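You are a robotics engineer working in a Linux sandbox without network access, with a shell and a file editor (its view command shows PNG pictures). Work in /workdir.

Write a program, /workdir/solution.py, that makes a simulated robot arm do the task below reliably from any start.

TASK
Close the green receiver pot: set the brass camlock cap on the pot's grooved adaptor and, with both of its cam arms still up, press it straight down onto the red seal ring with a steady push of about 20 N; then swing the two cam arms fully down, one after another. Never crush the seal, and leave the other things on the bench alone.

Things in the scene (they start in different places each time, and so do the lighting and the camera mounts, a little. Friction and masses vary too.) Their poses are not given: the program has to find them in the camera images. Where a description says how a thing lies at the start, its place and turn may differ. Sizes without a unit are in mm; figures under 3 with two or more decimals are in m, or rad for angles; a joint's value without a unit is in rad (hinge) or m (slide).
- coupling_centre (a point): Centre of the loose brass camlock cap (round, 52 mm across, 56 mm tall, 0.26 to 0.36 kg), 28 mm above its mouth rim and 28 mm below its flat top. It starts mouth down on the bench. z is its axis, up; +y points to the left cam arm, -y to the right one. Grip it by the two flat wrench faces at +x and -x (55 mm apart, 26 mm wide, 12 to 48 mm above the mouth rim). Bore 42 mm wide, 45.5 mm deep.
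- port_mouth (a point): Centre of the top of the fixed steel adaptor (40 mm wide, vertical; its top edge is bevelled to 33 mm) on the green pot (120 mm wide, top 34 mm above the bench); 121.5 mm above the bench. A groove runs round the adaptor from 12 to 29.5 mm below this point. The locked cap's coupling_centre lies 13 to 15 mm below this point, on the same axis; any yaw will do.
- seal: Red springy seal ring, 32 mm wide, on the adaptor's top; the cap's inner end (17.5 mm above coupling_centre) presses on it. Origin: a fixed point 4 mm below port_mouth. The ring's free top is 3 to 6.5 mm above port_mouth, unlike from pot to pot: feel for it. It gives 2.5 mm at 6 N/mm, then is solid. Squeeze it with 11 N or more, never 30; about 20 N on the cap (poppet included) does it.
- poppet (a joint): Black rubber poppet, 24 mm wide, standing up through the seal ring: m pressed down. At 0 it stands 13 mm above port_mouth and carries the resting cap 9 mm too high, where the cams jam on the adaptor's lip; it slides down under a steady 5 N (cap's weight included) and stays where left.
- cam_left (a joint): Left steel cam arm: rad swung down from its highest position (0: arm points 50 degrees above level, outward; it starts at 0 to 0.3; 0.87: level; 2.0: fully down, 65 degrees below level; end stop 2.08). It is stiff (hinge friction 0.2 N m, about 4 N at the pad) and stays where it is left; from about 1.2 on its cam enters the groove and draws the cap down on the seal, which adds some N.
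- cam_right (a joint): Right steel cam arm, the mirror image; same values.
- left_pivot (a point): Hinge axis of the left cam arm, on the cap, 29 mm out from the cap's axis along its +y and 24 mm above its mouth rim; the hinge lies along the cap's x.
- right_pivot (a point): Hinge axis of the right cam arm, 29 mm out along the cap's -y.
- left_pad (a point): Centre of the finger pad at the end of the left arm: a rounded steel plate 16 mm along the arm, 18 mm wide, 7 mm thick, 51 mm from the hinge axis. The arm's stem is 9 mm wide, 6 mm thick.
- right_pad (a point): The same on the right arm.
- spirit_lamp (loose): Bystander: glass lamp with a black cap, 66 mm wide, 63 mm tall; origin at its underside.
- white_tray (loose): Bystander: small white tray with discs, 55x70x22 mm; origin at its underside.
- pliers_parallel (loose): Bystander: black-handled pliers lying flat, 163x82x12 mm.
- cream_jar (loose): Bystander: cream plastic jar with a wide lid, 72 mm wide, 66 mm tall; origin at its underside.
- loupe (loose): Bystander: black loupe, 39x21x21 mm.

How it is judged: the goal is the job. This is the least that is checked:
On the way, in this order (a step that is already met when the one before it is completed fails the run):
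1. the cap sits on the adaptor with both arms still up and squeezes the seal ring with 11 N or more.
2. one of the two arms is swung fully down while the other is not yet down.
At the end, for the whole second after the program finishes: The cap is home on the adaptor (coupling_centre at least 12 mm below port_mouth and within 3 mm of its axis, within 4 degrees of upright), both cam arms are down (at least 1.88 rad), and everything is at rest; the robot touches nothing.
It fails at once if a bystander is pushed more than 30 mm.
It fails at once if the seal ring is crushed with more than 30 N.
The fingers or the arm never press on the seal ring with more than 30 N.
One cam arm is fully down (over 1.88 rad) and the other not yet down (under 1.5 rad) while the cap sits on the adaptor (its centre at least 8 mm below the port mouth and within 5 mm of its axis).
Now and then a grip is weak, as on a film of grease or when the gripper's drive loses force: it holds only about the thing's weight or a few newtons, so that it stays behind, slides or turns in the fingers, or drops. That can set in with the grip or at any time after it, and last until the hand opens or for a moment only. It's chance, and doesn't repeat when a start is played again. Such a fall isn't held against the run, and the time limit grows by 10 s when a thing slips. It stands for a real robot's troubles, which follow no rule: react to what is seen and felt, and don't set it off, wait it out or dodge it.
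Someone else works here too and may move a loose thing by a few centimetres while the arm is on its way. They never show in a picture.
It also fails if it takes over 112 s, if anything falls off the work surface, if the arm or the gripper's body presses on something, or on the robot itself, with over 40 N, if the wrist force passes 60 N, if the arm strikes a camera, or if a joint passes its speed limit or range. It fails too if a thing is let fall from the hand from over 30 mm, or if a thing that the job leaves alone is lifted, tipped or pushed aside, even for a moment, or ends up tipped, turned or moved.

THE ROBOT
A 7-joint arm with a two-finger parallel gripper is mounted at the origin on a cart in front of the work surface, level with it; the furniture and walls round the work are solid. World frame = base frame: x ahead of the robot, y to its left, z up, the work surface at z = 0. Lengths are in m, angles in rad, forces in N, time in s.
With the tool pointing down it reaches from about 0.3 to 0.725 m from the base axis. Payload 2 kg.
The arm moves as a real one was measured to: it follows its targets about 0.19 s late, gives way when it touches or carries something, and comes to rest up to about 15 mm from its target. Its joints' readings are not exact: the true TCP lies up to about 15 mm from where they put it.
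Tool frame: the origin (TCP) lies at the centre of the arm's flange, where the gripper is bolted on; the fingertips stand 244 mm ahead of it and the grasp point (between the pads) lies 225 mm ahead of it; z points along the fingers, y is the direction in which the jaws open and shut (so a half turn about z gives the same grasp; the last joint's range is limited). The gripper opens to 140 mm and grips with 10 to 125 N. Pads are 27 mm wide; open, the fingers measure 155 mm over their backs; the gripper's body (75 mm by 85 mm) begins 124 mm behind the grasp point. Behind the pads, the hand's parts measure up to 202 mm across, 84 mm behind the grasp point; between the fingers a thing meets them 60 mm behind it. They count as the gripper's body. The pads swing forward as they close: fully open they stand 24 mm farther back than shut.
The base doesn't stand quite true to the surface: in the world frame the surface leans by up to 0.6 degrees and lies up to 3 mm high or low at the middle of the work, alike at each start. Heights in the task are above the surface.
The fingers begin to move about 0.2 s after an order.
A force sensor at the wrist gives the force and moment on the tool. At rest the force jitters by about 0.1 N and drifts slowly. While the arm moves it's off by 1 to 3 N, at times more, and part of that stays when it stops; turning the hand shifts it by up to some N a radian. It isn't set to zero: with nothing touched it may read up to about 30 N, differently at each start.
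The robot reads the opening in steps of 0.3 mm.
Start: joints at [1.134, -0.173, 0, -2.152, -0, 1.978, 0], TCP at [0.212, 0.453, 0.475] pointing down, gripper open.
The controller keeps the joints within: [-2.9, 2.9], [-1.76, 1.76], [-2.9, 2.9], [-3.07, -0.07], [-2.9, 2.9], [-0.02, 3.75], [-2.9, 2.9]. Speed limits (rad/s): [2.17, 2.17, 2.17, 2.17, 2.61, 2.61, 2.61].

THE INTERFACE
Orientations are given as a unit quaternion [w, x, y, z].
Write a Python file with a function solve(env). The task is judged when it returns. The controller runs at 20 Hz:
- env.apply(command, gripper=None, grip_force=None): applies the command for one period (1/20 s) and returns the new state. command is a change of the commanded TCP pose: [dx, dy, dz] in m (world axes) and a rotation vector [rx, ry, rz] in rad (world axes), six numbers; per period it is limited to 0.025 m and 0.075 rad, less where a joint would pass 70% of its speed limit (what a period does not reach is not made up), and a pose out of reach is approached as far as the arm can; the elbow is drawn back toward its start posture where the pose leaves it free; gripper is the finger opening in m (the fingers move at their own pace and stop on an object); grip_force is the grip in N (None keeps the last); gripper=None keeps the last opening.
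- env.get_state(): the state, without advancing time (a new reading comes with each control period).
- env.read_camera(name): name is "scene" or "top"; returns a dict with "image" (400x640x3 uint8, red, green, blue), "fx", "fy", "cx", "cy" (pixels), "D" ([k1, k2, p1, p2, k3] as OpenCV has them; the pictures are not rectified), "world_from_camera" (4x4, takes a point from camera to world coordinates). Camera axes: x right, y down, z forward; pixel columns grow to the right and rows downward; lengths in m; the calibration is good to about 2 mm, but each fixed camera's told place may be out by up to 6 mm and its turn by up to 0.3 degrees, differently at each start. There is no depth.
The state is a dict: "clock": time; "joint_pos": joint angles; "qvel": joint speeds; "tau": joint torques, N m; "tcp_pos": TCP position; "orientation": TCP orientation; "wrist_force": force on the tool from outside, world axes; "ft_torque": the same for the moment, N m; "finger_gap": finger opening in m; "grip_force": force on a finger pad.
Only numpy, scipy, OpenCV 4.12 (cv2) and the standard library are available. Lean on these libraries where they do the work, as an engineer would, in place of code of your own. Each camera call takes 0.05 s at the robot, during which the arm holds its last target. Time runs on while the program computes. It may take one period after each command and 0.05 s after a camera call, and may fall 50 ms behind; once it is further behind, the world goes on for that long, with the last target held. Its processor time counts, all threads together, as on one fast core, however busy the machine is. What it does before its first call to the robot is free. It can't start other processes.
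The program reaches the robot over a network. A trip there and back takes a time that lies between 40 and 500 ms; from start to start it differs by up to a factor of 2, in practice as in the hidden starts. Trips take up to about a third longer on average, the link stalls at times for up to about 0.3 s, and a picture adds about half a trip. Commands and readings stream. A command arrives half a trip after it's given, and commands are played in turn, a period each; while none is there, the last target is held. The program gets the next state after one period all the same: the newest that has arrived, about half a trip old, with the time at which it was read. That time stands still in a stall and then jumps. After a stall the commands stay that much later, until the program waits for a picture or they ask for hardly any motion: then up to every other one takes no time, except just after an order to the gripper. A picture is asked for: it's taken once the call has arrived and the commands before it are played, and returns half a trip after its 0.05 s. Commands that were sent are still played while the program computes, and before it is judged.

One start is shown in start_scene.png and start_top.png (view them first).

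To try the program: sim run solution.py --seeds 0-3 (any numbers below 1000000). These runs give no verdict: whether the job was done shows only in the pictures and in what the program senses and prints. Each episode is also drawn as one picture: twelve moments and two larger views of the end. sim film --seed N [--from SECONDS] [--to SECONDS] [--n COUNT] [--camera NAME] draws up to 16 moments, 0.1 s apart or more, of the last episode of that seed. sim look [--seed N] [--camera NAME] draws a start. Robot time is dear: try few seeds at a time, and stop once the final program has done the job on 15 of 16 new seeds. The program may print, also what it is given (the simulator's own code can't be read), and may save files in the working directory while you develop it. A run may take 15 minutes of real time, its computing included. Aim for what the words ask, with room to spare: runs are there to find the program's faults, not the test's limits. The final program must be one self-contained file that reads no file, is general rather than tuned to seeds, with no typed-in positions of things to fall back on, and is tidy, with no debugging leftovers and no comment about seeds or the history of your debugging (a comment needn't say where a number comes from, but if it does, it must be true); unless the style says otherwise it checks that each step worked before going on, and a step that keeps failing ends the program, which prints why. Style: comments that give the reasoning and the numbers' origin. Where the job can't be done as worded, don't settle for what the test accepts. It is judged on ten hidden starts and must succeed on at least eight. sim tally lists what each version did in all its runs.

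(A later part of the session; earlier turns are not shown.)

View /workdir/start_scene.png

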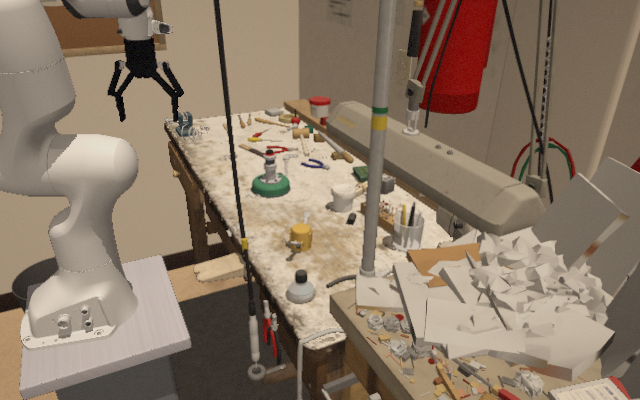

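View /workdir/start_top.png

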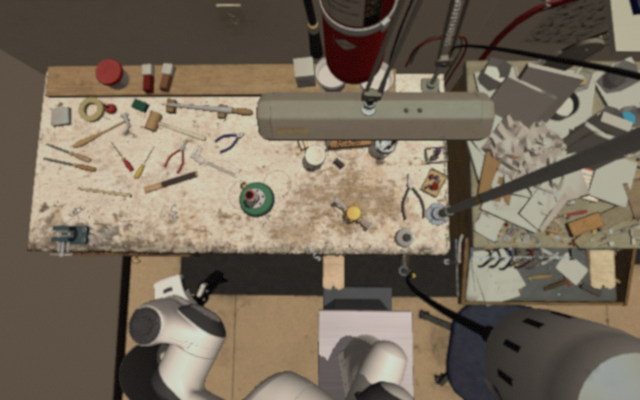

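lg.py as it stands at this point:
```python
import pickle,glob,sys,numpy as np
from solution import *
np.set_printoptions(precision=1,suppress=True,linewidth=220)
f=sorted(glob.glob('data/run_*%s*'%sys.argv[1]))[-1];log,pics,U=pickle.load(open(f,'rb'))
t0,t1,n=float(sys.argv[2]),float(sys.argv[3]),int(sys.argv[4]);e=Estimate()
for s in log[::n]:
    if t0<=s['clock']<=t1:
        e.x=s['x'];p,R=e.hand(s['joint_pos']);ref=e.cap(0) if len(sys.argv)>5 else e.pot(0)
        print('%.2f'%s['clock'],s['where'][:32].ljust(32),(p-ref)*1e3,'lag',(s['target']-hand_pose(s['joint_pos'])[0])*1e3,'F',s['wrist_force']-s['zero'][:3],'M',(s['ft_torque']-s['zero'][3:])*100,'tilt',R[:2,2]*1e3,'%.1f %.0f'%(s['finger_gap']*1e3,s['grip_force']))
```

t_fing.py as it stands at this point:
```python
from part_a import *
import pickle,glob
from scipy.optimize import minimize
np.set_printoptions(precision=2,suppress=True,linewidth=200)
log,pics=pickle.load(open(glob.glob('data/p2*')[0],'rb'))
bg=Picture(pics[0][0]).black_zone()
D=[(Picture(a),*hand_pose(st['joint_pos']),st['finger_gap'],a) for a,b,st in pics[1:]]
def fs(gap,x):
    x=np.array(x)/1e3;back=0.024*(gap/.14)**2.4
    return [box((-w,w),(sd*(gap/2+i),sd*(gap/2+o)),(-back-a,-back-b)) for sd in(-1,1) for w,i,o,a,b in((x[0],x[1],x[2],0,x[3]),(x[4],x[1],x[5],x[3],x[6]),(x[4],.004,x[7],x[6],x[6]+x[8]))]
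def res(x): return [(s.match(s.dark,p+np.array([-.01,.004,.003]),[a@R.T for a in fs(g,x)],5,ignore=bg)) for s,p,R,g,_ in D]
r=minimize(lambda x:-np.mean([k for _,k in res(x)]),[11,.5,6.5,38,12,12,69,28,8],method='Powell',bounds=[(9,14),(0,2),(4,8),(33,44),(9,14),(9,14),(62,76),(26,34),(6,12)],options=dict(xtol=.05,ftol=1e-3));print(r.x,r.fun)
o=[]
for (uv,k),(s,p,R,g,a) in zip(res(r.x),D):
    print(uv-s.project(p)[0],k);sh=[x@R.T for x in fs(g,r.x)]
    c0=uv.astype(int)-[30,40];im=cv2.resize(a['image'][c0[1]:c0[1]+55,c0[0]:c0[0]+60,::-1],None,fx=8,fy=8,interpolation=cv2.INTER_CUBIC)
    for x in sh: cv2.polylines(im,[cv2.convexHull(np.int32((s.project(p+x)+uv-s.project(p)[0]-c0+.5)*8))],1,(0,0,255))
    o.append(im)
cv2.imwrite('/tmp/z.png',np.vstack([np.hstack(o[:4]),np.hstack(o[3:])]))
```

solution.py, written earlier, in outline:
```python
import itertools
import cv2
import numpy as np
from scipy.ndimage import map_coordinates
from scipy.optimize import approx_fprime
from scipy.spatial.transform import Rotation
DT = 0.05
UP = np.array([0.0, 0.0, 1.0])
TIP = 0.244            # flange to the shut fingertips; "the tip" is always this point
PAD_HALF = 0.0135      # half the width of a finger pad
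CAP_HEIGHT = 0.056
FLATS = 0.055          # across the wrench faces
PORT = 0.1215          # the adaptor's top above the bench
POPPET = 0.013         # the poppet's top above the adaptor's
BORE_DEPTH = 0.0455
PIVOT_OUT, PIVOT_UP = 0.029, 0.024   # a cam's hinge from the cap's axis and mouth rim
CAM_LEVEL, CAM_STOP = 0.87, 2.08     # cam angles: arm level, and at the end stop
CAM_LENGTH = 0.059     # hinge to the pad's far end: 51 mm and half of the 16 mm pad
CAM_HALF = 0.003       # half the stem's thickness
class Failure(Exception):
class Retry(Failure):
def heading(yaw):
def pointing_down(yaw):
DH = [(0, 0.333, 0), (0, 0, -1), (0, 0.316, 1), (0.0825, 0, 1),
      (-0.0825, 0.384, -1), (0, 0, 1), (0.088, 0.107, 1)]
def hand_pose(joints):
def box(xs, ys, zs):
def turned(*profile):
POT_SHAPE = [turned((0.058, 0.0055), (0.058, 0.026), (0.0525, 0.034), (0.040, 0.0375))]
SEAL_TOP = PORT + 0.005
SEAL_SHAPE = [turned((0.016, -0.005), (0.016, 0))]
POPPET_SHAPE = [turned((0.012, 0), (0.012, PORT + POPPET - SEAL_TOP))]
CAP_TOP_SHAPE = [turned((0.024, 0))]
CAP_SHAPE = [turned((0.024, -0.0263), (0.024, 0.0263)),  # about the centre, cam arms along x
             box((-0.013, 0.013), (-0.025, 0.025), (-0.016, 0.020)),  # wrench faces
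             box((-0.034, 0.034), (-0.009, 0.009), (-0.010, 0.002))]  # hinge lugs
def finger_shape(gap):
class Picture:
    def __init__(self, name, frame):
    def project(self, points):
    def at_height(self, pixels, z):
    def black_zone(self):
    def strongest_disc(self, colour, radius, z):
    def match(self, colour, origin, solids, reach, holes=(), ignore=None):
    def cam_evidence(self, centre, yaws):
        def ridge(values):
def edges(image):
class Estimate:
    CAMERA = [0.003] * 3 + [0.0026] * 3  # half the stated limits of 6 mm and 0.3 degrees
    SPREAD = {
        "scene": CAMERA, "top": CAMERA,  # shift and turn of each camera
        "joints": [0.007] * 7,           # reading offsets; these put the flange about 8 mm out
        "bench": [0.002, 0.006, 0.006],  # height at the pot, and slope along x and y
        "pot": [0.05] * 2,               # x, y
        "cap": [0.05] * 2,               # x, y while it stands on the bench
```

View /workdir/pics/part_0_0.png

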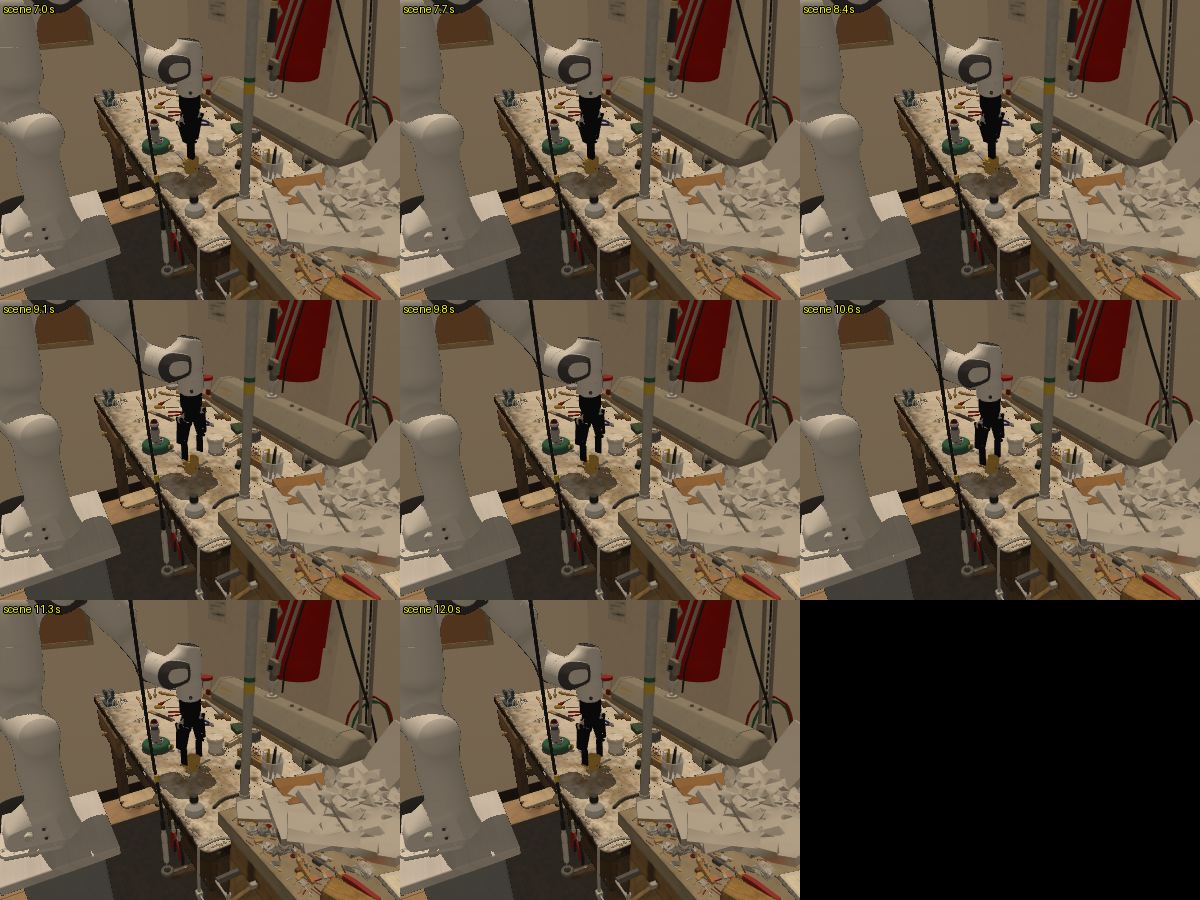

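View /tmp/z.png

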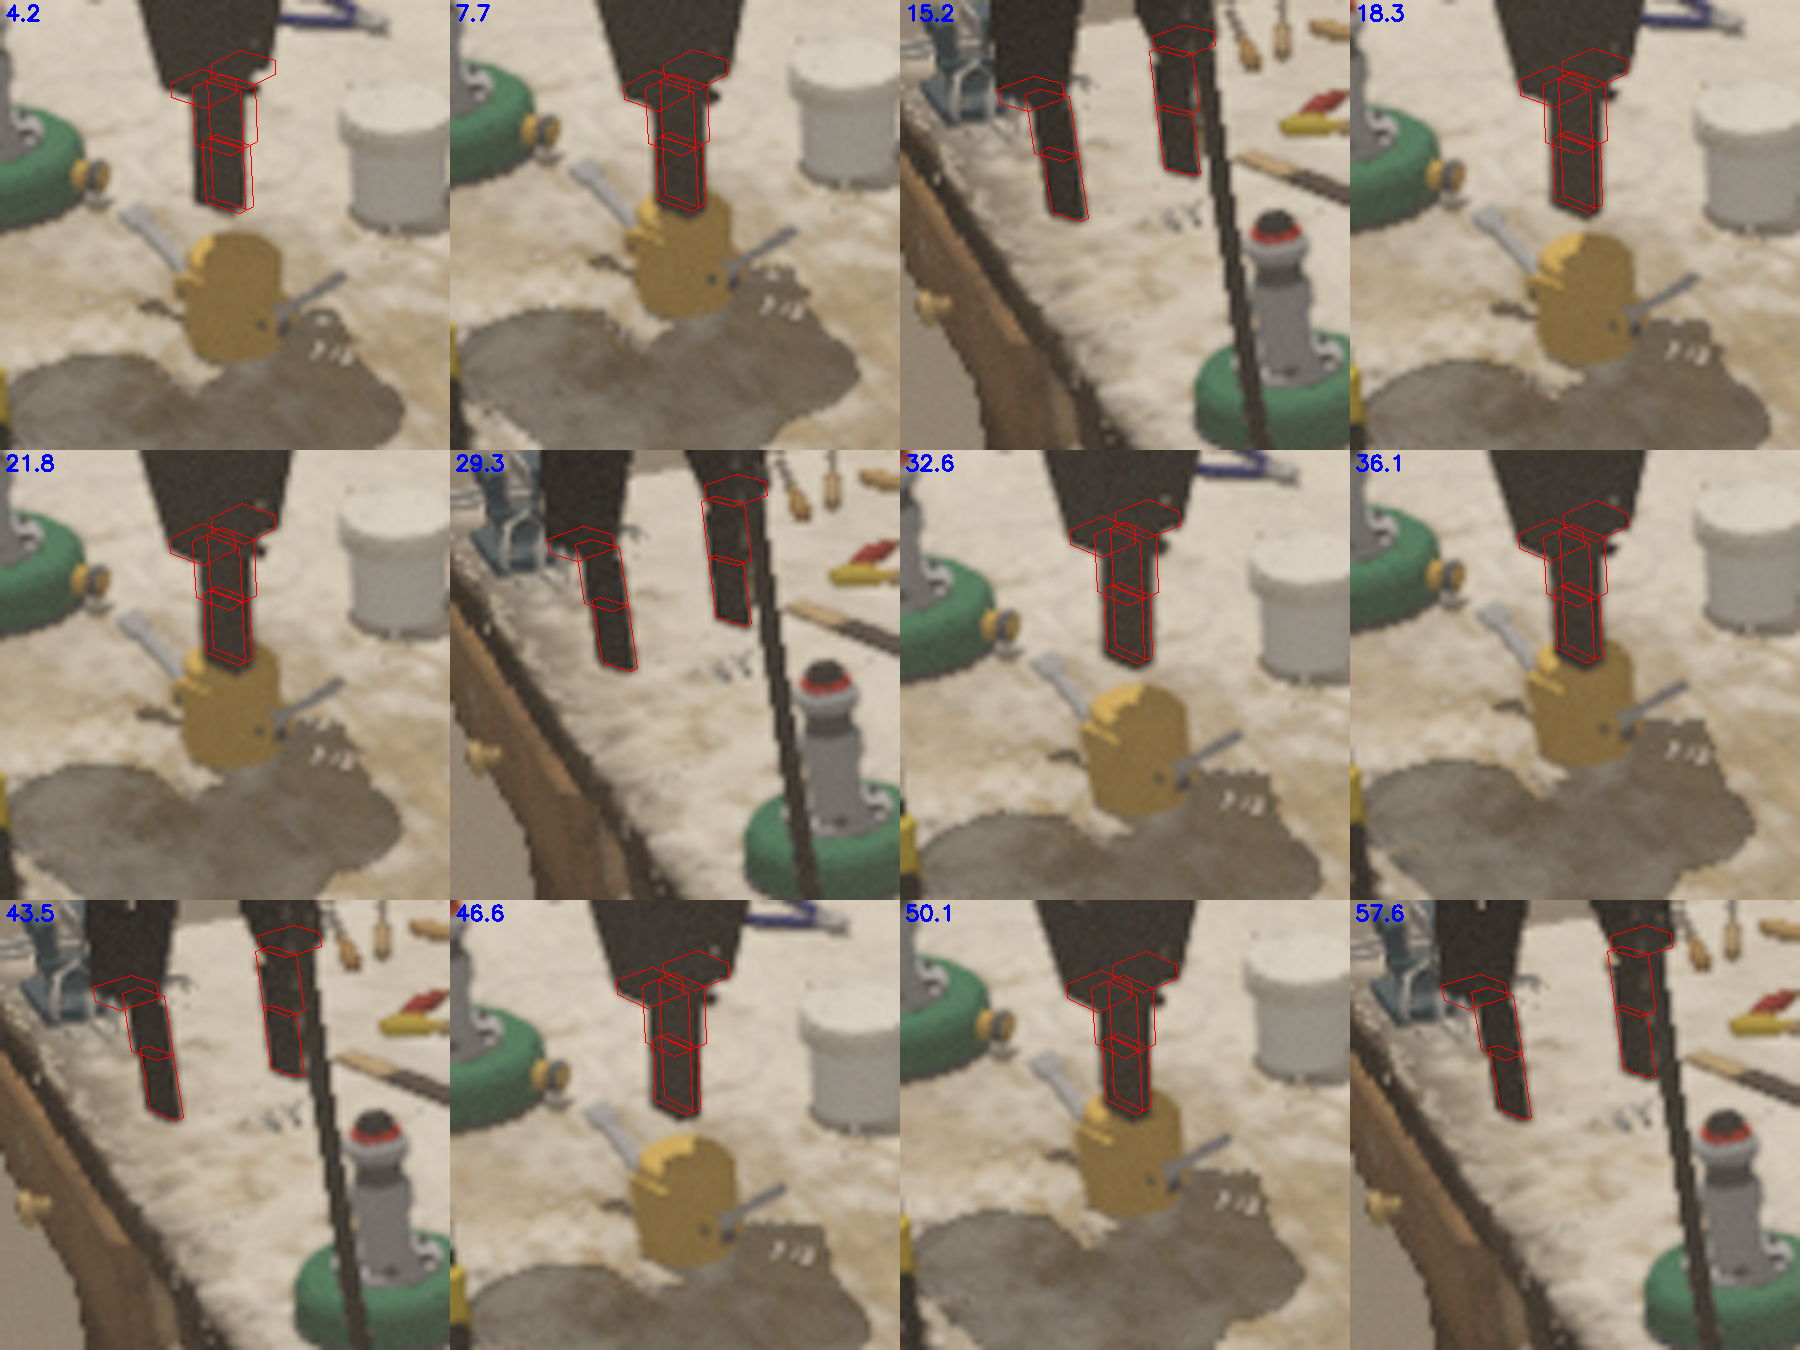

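```bash
cd /workdir; cat > pv2.py <<'E'
import pickle,glob,sys,numpy as np
from solution import *
f=sorted(glob.glob('data/run_*%s*'%sys.argv[1]))[-1];log,pics,U=pickle.load(open(f,'rb'))
e=Estimate();o=[]
for i in map(int,sys.argv[2:]):
    n,c,st,x=pics[i]
    e.x=next((s['x'] for s in log if s['clock']>st['clock']),x);p=Picture(n,c);tip,R=e.hand(st['joint_pos']);u=p.project(e.apparent(p,tip))[0]
    c0=np.maximum(u.astype(int)-[25,30],0);k=12
    im=cv2.resize(c['image'][c0[1]:c0[1]+65,c0[0]:c0[0]+50,::-1],None,fx=k,fy=k,interpolation=cv2.INTER_CUBIC);raw=im.copy()
    for s in finger_shape(st['finger_gap']): cv2.polylines(im,[cv2.convexHull(np.int32((p.project(e.apparent(p,tip)+s@R.T)-c0+.5)*k))],1,(0,0,255))
    for z in (0,.056): cv2.polylines(im,[np.int32((p.project(e.apparent(p,e.cap(z))+turned((.026,0)))-c0+.5)*k)],1,(255,0,0))
    o.append(np.vstack([im,raw]));print((tip-e.cap(0))*1e3)
cv2.imwrite('/tmp/z.png',np.hstack(o))
E
python3 pv2.py '' 2 3 7; python3 lg.py '' 22 26 3 cap | cut -c1-150
```

View /tmp/z.png

```text
[-3.83417523  1.54733309 88.0536288 ]
[ 1.71540668  3.04886637 56.04189879]
[ 3.58342394e-01 -1.18904405e-02  5.60260310e+01]
22.01 move<pick_up<run                 [ 0.4 -0.  56. ] lag [ 0.7 -0.1 -1.7] F [-1.9 -0.8  7.2] M [-20.6  79.    0.9] tilt [0.8 0.8] -0.0 3
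22.16 move<pick_up<run                 [ 0.4 -0.  56. ] lag [ 0.  -0.2  9.3] F [-2.  -0.7  7.1] M [-21.4  78.9   1. ] tilt [0.8 0.8] -0.0 3
22.31 wait<pick_up<run                 [ 0.4  0.  56.1] lag [-0.2 -0.2 11.9] F [-1.5 -0.8  4.1] M [-19.3  63.1   0.9] tilt [1.  0.9] -0.0 2
22.46 wait<pick_up<run                 [ 0.7  0.2 56.7] lag [-0.5 -0.4 11.3] F [ 0.1  0.1 -0.1] M [-2.2  5.1  1.3] tilt [2.1 1.2] -0.0 0
22.60 fingers<pick_up<run              [ 2.3  0.9 59.8] lag [-2.  -1.   8.2] F [-0.7 -0.3  0.6] M [-2.1  6.9  1.1] tilt [8.  2.8] -0.0 0
22.76 fingers<pick_up<run              [ 3.8  1.4 62.9] lag [-3.6 -1.5  5.1] F [ 0.  -0.4  0.6] M [-1.6  7.3  0.8] tilt [13.8  4.2] -0.0 0
22.91 fingers<pick_up<run              [ 4.1  1.4 63.4] lag [-3.9 -1.6  4.6] F [ 0.1 -0.   0. ] M [-1.5  9.6  1.5] tilt [14.8  4.5] 6.0 0
23.06 fingers<pick_up<run              [ 4.1  1.4 63.4] lag [-3.9 -1.6  4.6] F [ 0.1 -0.4  0.2] M [-2.1 10.   1.3] tilt [14.7  4.6] 43.3 0
23.21 fingers<pick_up<run              [ 4.1  1.4 63.4] lag [-3.9 -1.6  4.6] F [ 0.4 -0.3  0.1] M [-2.2  7.8  1.1] tilt [14.7  4.6] 75.5 0
23.35 steer<lower<pick_up              [ 4.1  1.4 63.4] lag [-4.6 -1.9  0.1] F [ 0.5 -0.2  0.1] M [-1.1  8.9  1. ] tilt [14.7  4.7] 75.8 0
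23.50 steer<lower<pick_up              [ 4.1  1.4 63.4] lag [-5.3 -2.1 -4.4] F [ 0.4 -0.3  0.2] M [-0.9  8.5  1.9] tilt [14.7  4.7] 75.8 0
23.66 steer<lower<pick_up              [ 4.1  1.4 63.4] lag [-6.  -2.4 -8.9] F [ 0.3 -0.3  0.1] M [-1.5  7.9  1.8] tilt [14.7  4.8] 75.8 0
23.81 steer<lower<pick_up              [ 3.3  1.2 62.8] lag [ -6.   -2.4 -12.8] F [ 0.8 -0.2  0.1] M [-1.7  7.1  1.2] tilt [13.3  4.5] 75.8 0
23.96 steer<lower<pick_up              [ 0.9  0.6 60.2] lag [ -4.   -2.  -14.6] F [ 1.1 -0.3  0. ] M [-1.3  7.1  0.8] tilt [7.6 3.2] 75.8 0
24.11 steer<lower<pick_up              [-1.8 -0.1 56. ] lag [ -1.3  -1.5 -15. ] F [0.6 0.2 0.2] M [-1.5  5.3  1. ] tilt [-0.5  1.4] 75.8 0
24.26 steer<lower<pick_up              [-4.2 -0.7 51.6] lag [  1.5  -0.8 -15.1] F [ 1.2 -0.5  0.3] M [-1.4  3.7  0.9] tilt [-9.  -0.6] 75.8 0
24.41 steer<lower<pick_up              [-4.9 -0.9 47.3] lag [  3.1  -0.5 -15.3] F [ 0.1 -0.6  0.6] M [-2.6  1.5  1.1] tilt [-12.7  -1.5] 75.8 0
24.55 steer<lower<pick_up              [-3.3 -0.5 44.5] lag [  2.3  -0.6 -17. ] F [-0.1 -0.4  3. ] M [ 1.1 14.   0.5] tilt [-9.1 -0.9] 76.2 1
24.71 wait<rest<lower                  [-2.  -0.2 44.1] lag [  1.   -1.  -16.6] F [-1.4 -0.4  5.3] M [ 8.  22.7  1.8] tilt [-5.5 -0.1] 76.2 3
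24.86 wait<rest<lower                  [ 0.9  0.8 43.3] lag [ -1.9  -2.  -15.8] F [-0.2 -0.   6.9] M [19.5 15.8  2.4] tilt [2.6 1.7] 76.2 4
25.01 wait<rest<lower                  [ 3.4  1.7 42.6] lag [ -4.4  -2.8 -15.1] F [-0.2 -0.5  6.9] M [25.2 -5.1  2.6] tilt [9.2 3.1] 76.2 3
25.16 rest<lower<pick_up               [ 4.1  1.9 42.4] lag [ -5.1  -3.  -14.9] F [ 0.1 -0.4  6.8] M [25.3 -5.5  2.4] tilt [11.1  3.6] 76.2 3
25.31 steer<lower<put_down             [ 4.2  1.9 42.4] lag [ -5.2  -3.  -17.9] F [ 0.3  0.  -0. ] M [ 1.8 -4.   0.6] tilt [11.4  3.6] 76.2 3
25.46 steer<lower<put_down             [ 4.2  1.9 42.4] lag [ -5.2  -3.1 -20.9] F [-0.1  0.1 -0.4] M [ 1.8 -2.9  0.4] tilt [11.4  3.7] 76.2 3
25.61 steer<lower<put_down             [ 4.8  2.1 42.1] lag [ -5.9  -3.2 -23.6] F [ 0.8 -0.1  0.6] M [  8.1 -16.6  -0.4] tilt [13.  4.] 76.2 3
25.76 steer<lower<put_down             [ 6.5  2.7 41.4] lag [ -7.8  -3.9 -25.9] F [0.9 0.7 2.9] M [ 15.  -32.3   1.1] tilt [17.6  5. ] 76.2 4
25.91 steer<lower<put_down             [ 8.6  3.3 40.4] lag [-10.4  -4.6 -27.9] F [1.2 0.2 2.4] M [  1.3 -39.8   0. ] tilt [22.9  6.2] 76.2 3
```

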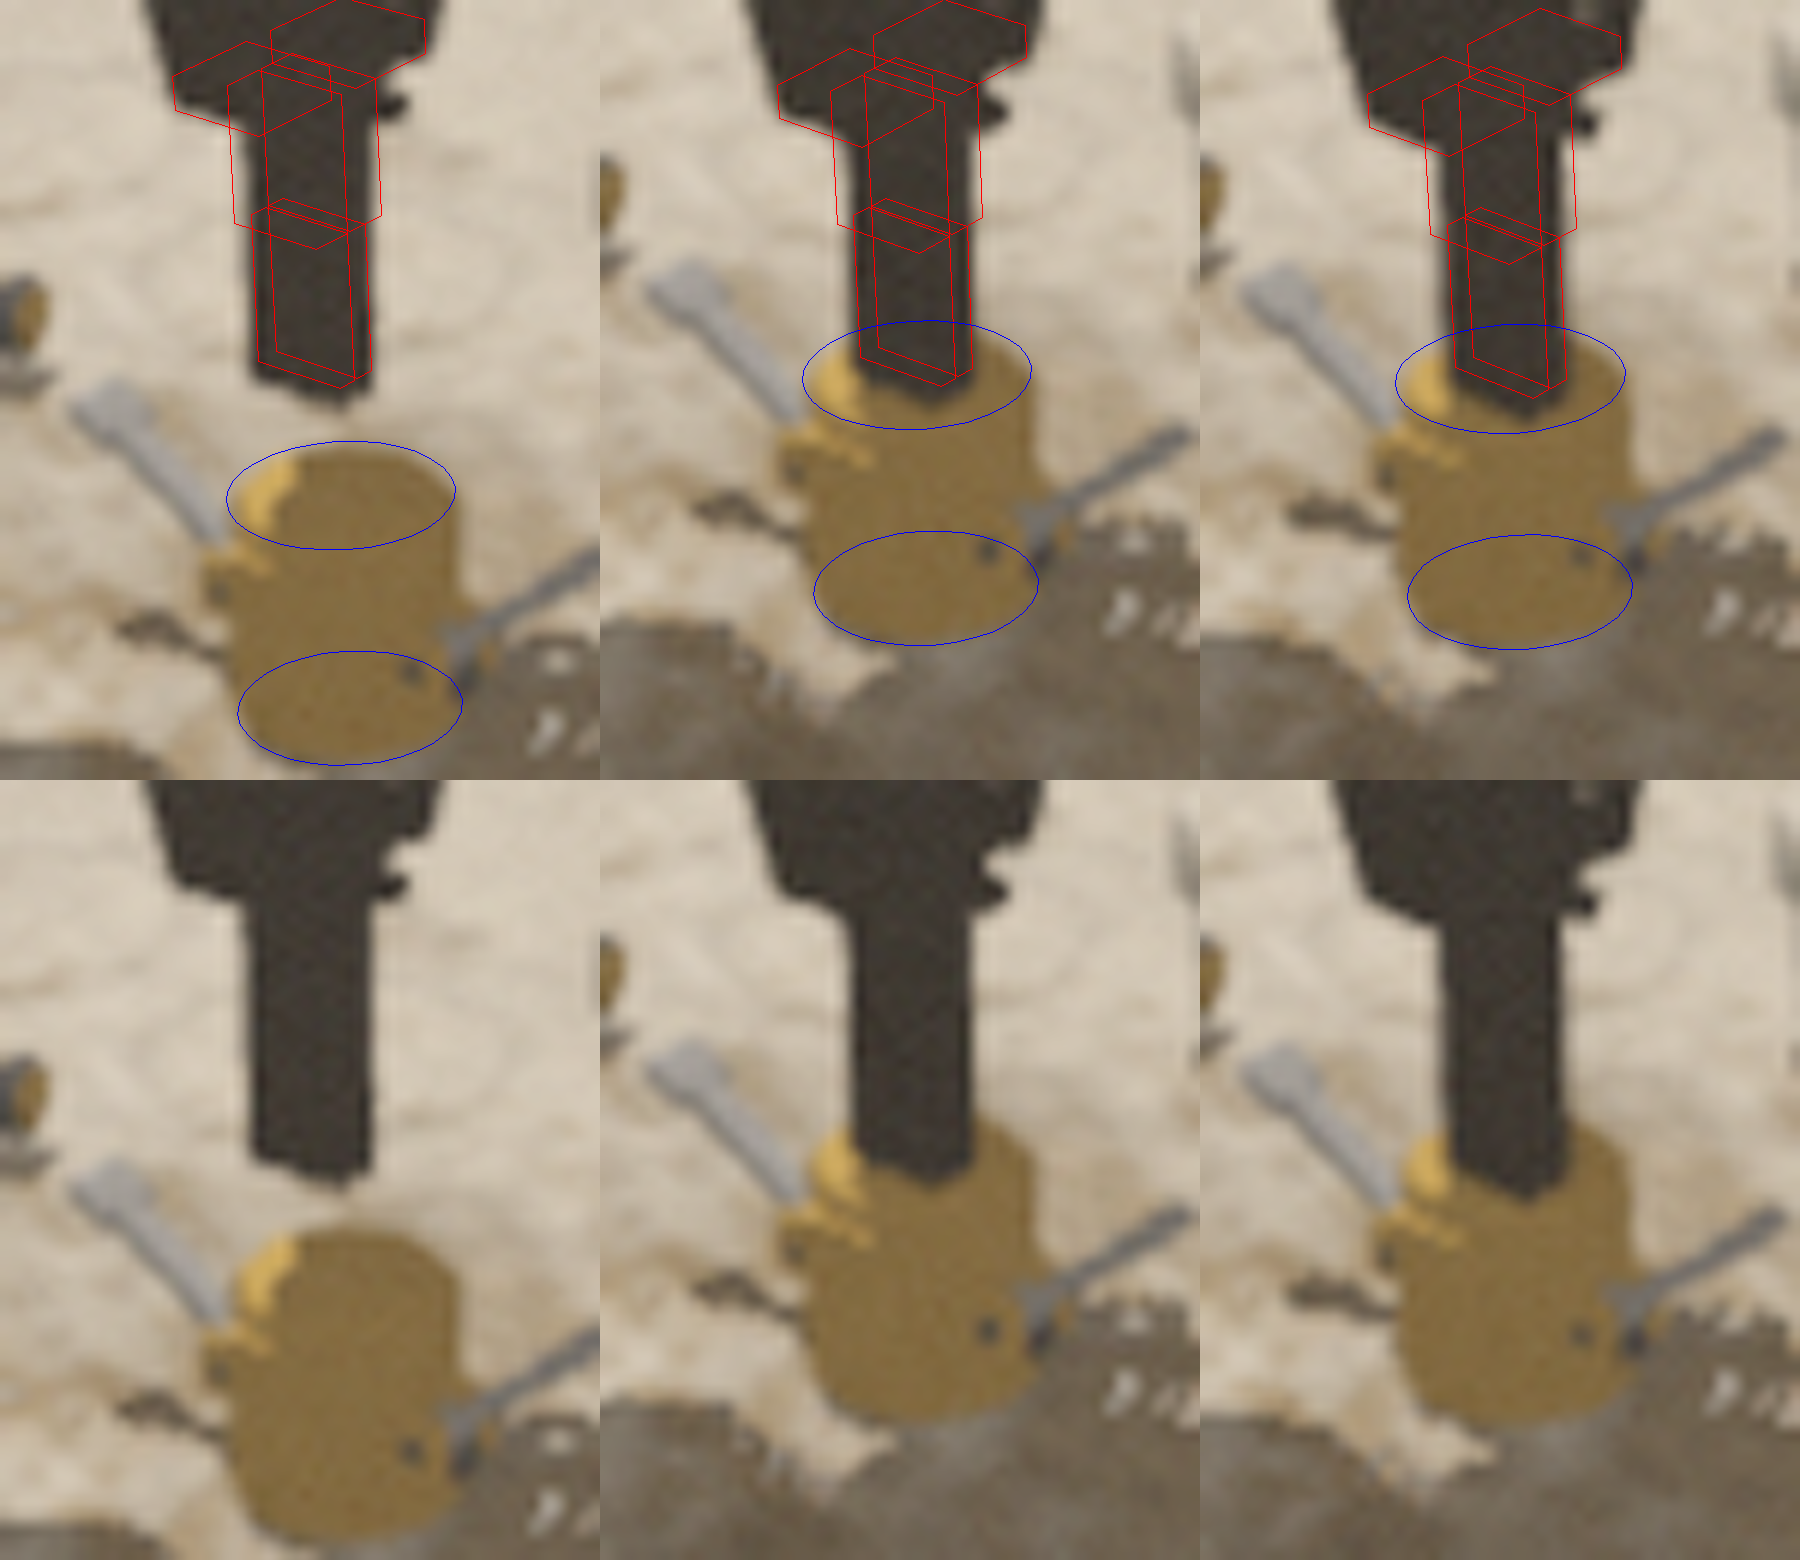

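```bash
cd /workdir; cat > t_fing.py <<'E'
from solution import *
import pickle,glob
from scipy.optimize import least_squares
np.set_printoptions(precision=2,suppress=True,linewidth=200)
log,pics=pickle.load(open(glob.glob('data/p2*')[0],'rb'))
bg=Picture('scene',pics[0][0]).black_zone()
D=[(a,st,bg) for a,b,st in pics[1:]]
log,pics,U=pickle.load(open(sorted(glob.glob('data/run*'))[0],'rb'));bg=Picture('scene',pics[0][1]).black_zone()
D+=[(c,st,bg) for n,c,st,x in pics[2:] if n=='scene'][:9]
def fs(gap,x):
    x=np.array(x)/1e3;back=0.024*(gap/.14)**2.4;e=.0007
    return [box((-w,w),(sd*(gap/2+i),sd*(gap/2+o)),(-back-a,-back-b)) for sd in(-1,1) for w,i,o,a,b in((x[8],min(e,gap),x[0],e,x[1]),(x[2],x[0]-.001,x[3],x[4],x[5]),(x[7],.003,x[6],x[5],x[5]+.014))]
x0=np.array([6,66,8,11,37,70,28,12,12.8])
Q=[]
for a,st,bg in D:
    s=Picture('scene',a);p,R=hand_pose(st['joint_pos']);uv,k=s.match(s.dark,p,[b@R.T for b in finger_shape(st['finger_gap'])],14,ignore=bg)
    c0=uv.astype(int)-[35,40];Q.append((s,p,R,st['finger_gap'],uv-s.project(p)[0],c0,bg,a))
def render(q,x,d):
    s,p,R,g,d0,c0,bg,a=q;m=np.zeros((55*8,70*8),np.float32)
    for b in fs(g,x): cv2.fillConvexPoly(m,cv2.convexHull(np.int32(((s.project(p+b@R.T)+d0+d-c0+.5)*8-.5)*16)),1,shift=4)
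    return cv2.GaussianBlur(cv2.resize(m,(70,55),interpolation=cv2.INTER_AREA),(0,0),.7)
W=[];I=[]
for q in Q:
    s,p,R,g,d0,c0,bg,a=q;sl=np.s_[c0[1]:c0[1]+55,c0[0]:c0[0]+70]
    near=cv2.dilate(np.uint8(render(q,x0,0)>.3),np.ones((7,7)))>0
    top=np.zeros((55,70),np.uint8)
    for sd in(-1,1): cv2.fillConvexPoly(top,cv2.convexHull(np.int32(s.project(p+box((-.016,.016),(0,sd*(g/2+.04)),(-.085-.024*(g/.14)**2.4,-.14))@R.T)+d0-c0)),1)
    W.append(near&~bg[sl]&(top==0));I.append(cv2.GaussianBlur(np.minimum(s.dark[sl]/.85,1),(0,0),.6))
def res(y): return np.concatenate([(render(q,y[:9],y[9+2*i:11+2*i]-10)-I[i])[W[i]] for i,q in enumerate(Q)])
r=least_squares(res,np.r_[x0,np.full(2*len(Q),10.)],diff_step=.025,loss='soft_l1',f_scale=.2,max_nfev=25);print(r.x[:9],r.cost)
o=[]
for i,q in enumerate(Q):
    s,p,R,g,d0,c0,bg,a=q;d=r.x[9+2*i:11+2*i]-10
    uv,k=s.match(s.dark,p,[b@R.T for b in fs(g,r.x[:9])],14,ignore=bg)
    print(d0+d,d,uv-s.project(p)[0]-d0-d,k)
    im=cv2.resize(a['image'][c0[1]:c0[1]+55,c0[0]:c0[0]+70,::-1],None,fx=7,fy=7,interpolation=cv2.INTER_CUBIC)
    for b in fs(g,r.x[:9]): cv2.polylines(im,[cv2.convexHull(np.int32((s.project(p+b@R.T)+d0+d-c0+.5)*7))],1,(0,0,255))
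    o.append(im)
cv2.imwrite('/tmp/z.png',np.vstack([np.hstack(o[i:i+4]) for i in range(0,16,4)]))
E
python3 t_fing.py
```

View /tmp/z.png

```text
[ 5.53 70.61  3.26 11.64 38.89 77.61 29.07 11.62  7.89] 152.16545530319218
[-4.35  1.45] [0.21 2.12] [0.05 0.37] 0.6517000794410706
[-4.88  1.12] [0.03 2.03] [-0.04  0.18] 0.6757929921150208
[-4.59  1.47] [0.01 2.02] [-0.03 -0.16] 0.6442967057228088
[-5.03  0.1 ] [-0.84  0.82] [ 0.83 -0.73] 0.5239236354827881
[-4.5  0.9] [-0.    1.92] [0.04 0.05] 0.6568215489387512
[-4.44  1.03] [-0.1   2.03] [ 0.16 -0.06] 0.6634792685508728
[-4.1   0.78] [0.01 2.07] [0.07 0.07] 0.6942158937454224
[-2.25 -1.84] [0.34 0.78] [-0.01  0.8 ] 0.270049512386322
[-1.91 -1.52] [0.49 0.92] [-0.25  0.68] 0.28291869163513184
[-2.78 -1.74] [0.53 1.18] [-0.28  0.01] 0.38200077414512634
[-2.15 -1.75] [0.39 0.76] [-0.05  0.75] 0.3024553656578064
[-2.07 -1.33] [0.41 1.18] [0.03 0.61] 0.3257368803024292
[-2.77 -1.73] [0.45 1.04] [-0.33 -0.05] 0.37621501088142395
[-2.34 -1.79] [0.41 0.73] [0.09 0.88] 0.2976100742816925
[-2.19 -1.39] [0.42 1.05] [0.09 0.66] 0.32147711515426636
[-2.8  -1.71] [0.45 1.25] [-0.36 -0.05] 0.35359108448028564
```

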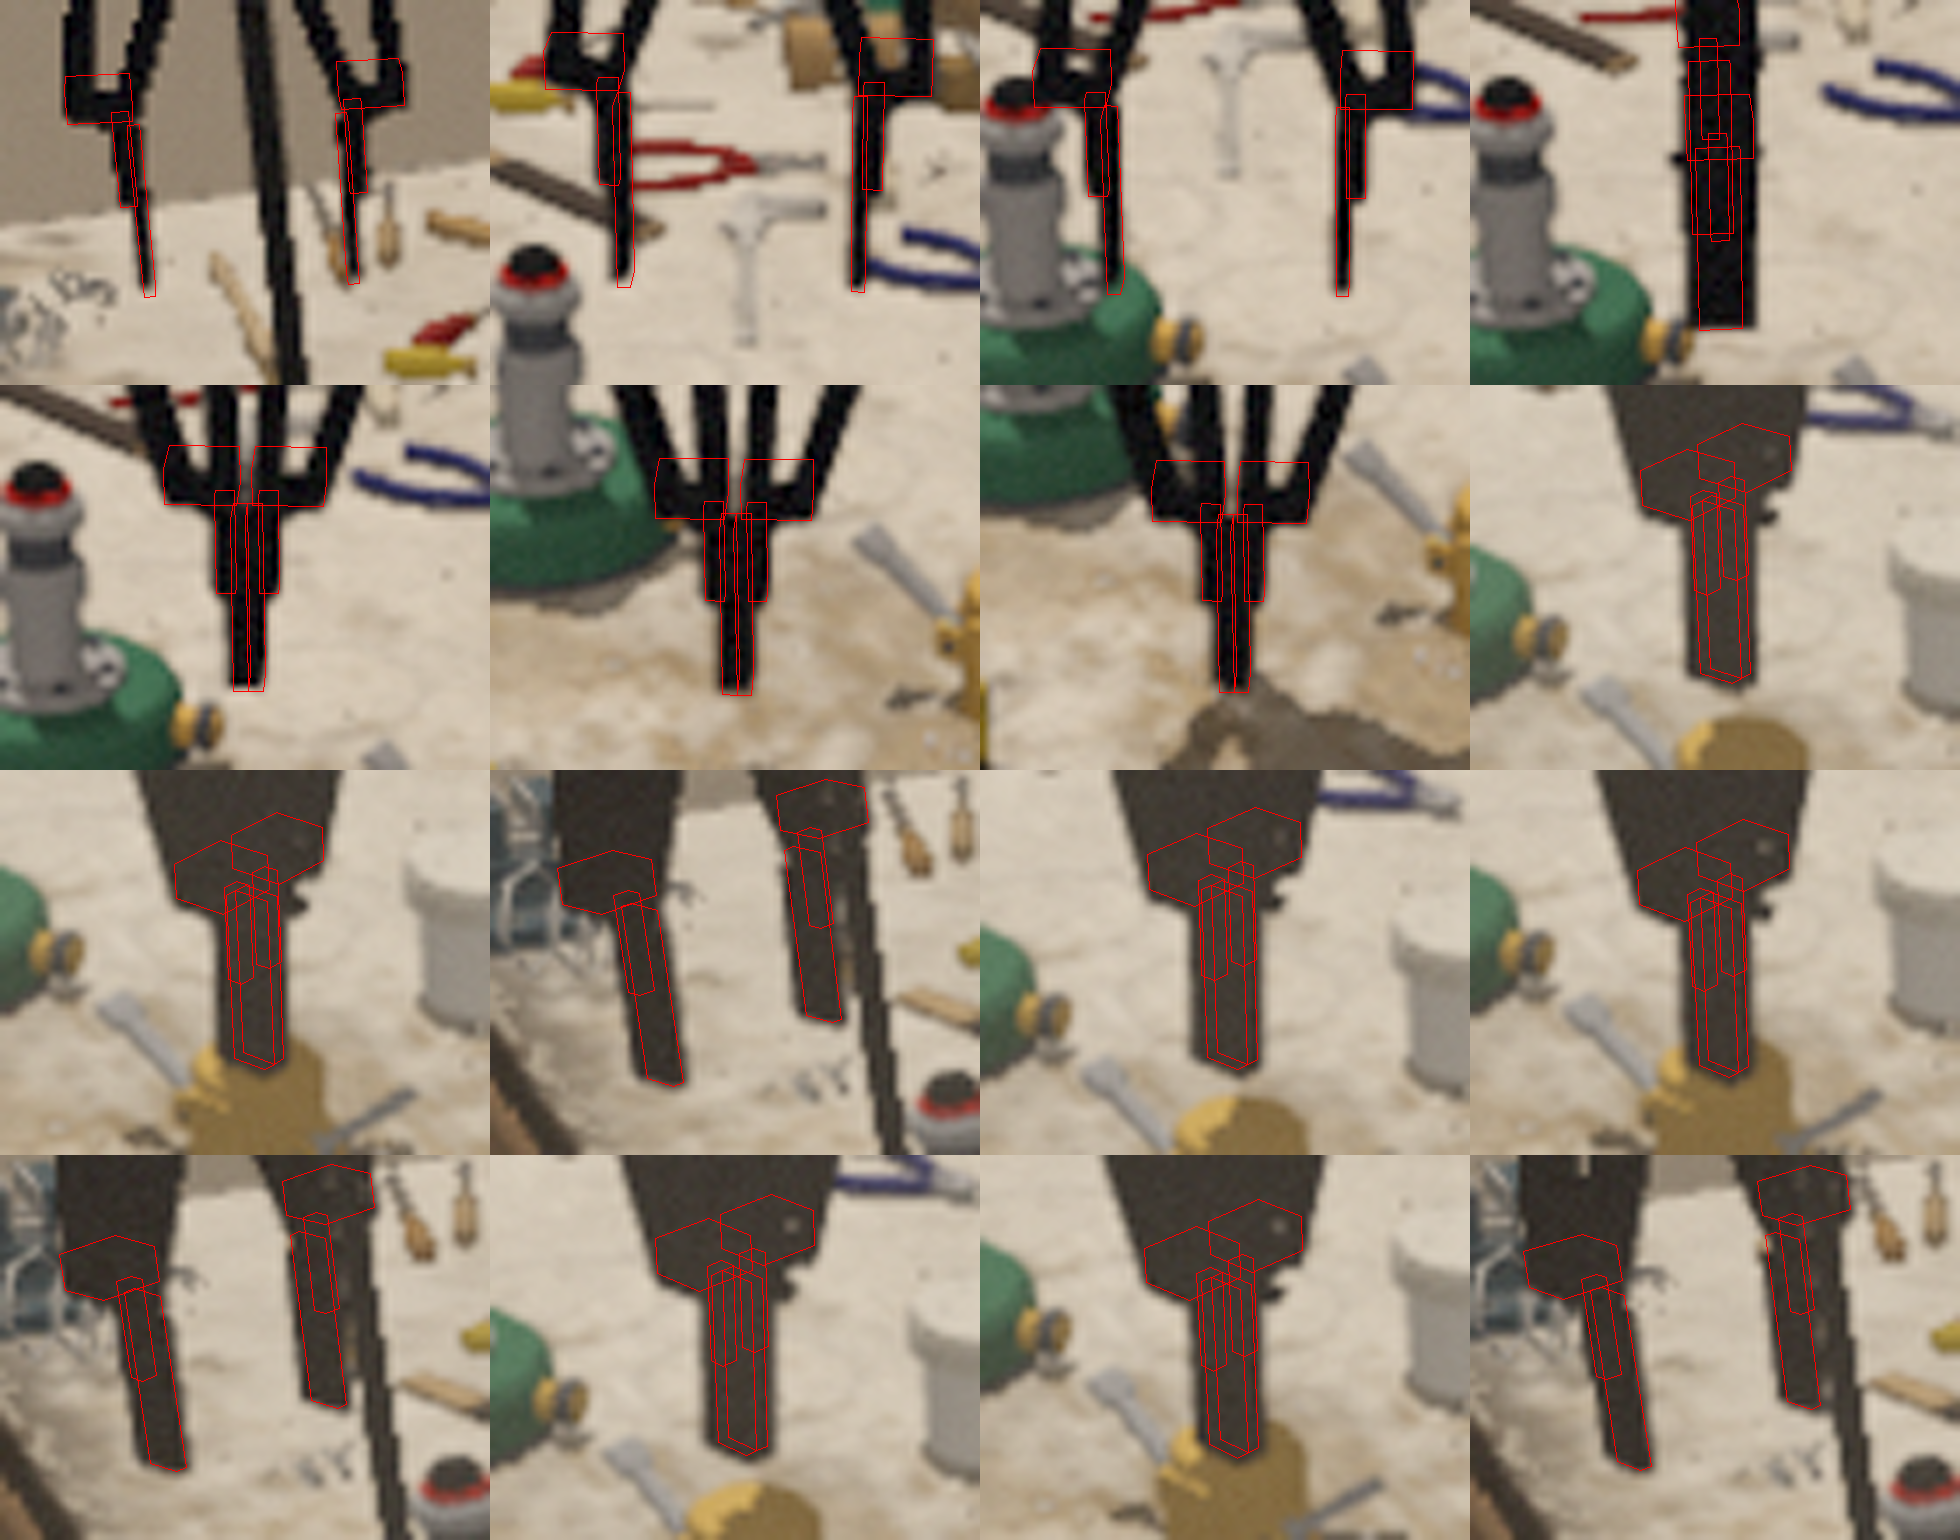

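```bash
cd /workdir; python3 - <<'E'
from solution import *
import pickle,glob
log,pics,U=pickle.load(open(sorted(glob.glob('data/run*'))[0],'rb'))
o=[]
for n,c,st,x in (pics[0],pics[3]):
    im=c['image'];m=cv2.erode(cv2.blur(im.max(2),(3,3)),np.ones((40,40)))[20::40,20::40];print(m)
    p=Picture(n,c);o.append(np.hstack([im[:,:,::-1],np.uint8(p.dark[...,None]*[255,255,255]),np.uint8(np.clip(p.brass*600,0,255)[...,None]*[1,1,1])]))
cv2.imwrite('/tmp/z.png',np.vstack(o))
E
```

View /tmp/z.png

```text
[[128  56  54  53  56  46 136 129  90 105  33  36  24  39 126 122]
 [100 100 100  39  41  50 139 130 130 107  34  52  29  29 133 123]
 [127 124  67  42  42  54  75  92  94  70  39  95  95  33 135 125]
 [122 120 118  46  50  63  62  74  92  93  66 101 103  30  66  88]
 [127 119 124 123  62  67  64 109  98  76  82  89  91  35  73  95]
 [137 130 129 125  72  60  63  99 116  67  63  58  91  94  90  90]
 [ 80  61 133 123  57  57  57  66  83  87 114 130 124 130 112 127]
 [ 48  59  74 116  72  66  52  56  94 104  85 143 119 134 144  52]
 [ 50 124  65 120  62  60  59  46  54  65  86  75  76 107 131  51]
 [165 120  83  81  59  54  55  56  52  62  82  98  95 102 101 101]]
[[ 99 128  53  51  92  48 139 131  92 107  34  36  26  39 128 126]
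 [100 131 103 103  98  52  79  68 121 110  35  53  31  28 136 126]
 [128 128 120 144  92  57  67  65  93  72  41  96  97  33 138 127]
 [126 128 126 137  64  63  64  54  60  93  69 102 105  33  66  90]
 [135 125 132 127  65  69  64  60  85  77  84  92  95  38  75  97]
 [141 129 130 125  74  60  60  61 106  67  63  59  94  97  93  92]
 [ 84  64 136 128  61  58  55  61  81  88 116 132 127 133 115 129]
 [ 50  62  78 120  73  66  51  54  92 106  88 146 123 136 147  56]
 [ 53 132  69 123  62  60  60  45  55  67  89  78  78 110 133  52]
 [167 123  86  84  60  57  56  57  52  64  85 101  97 104 104 105]]
```

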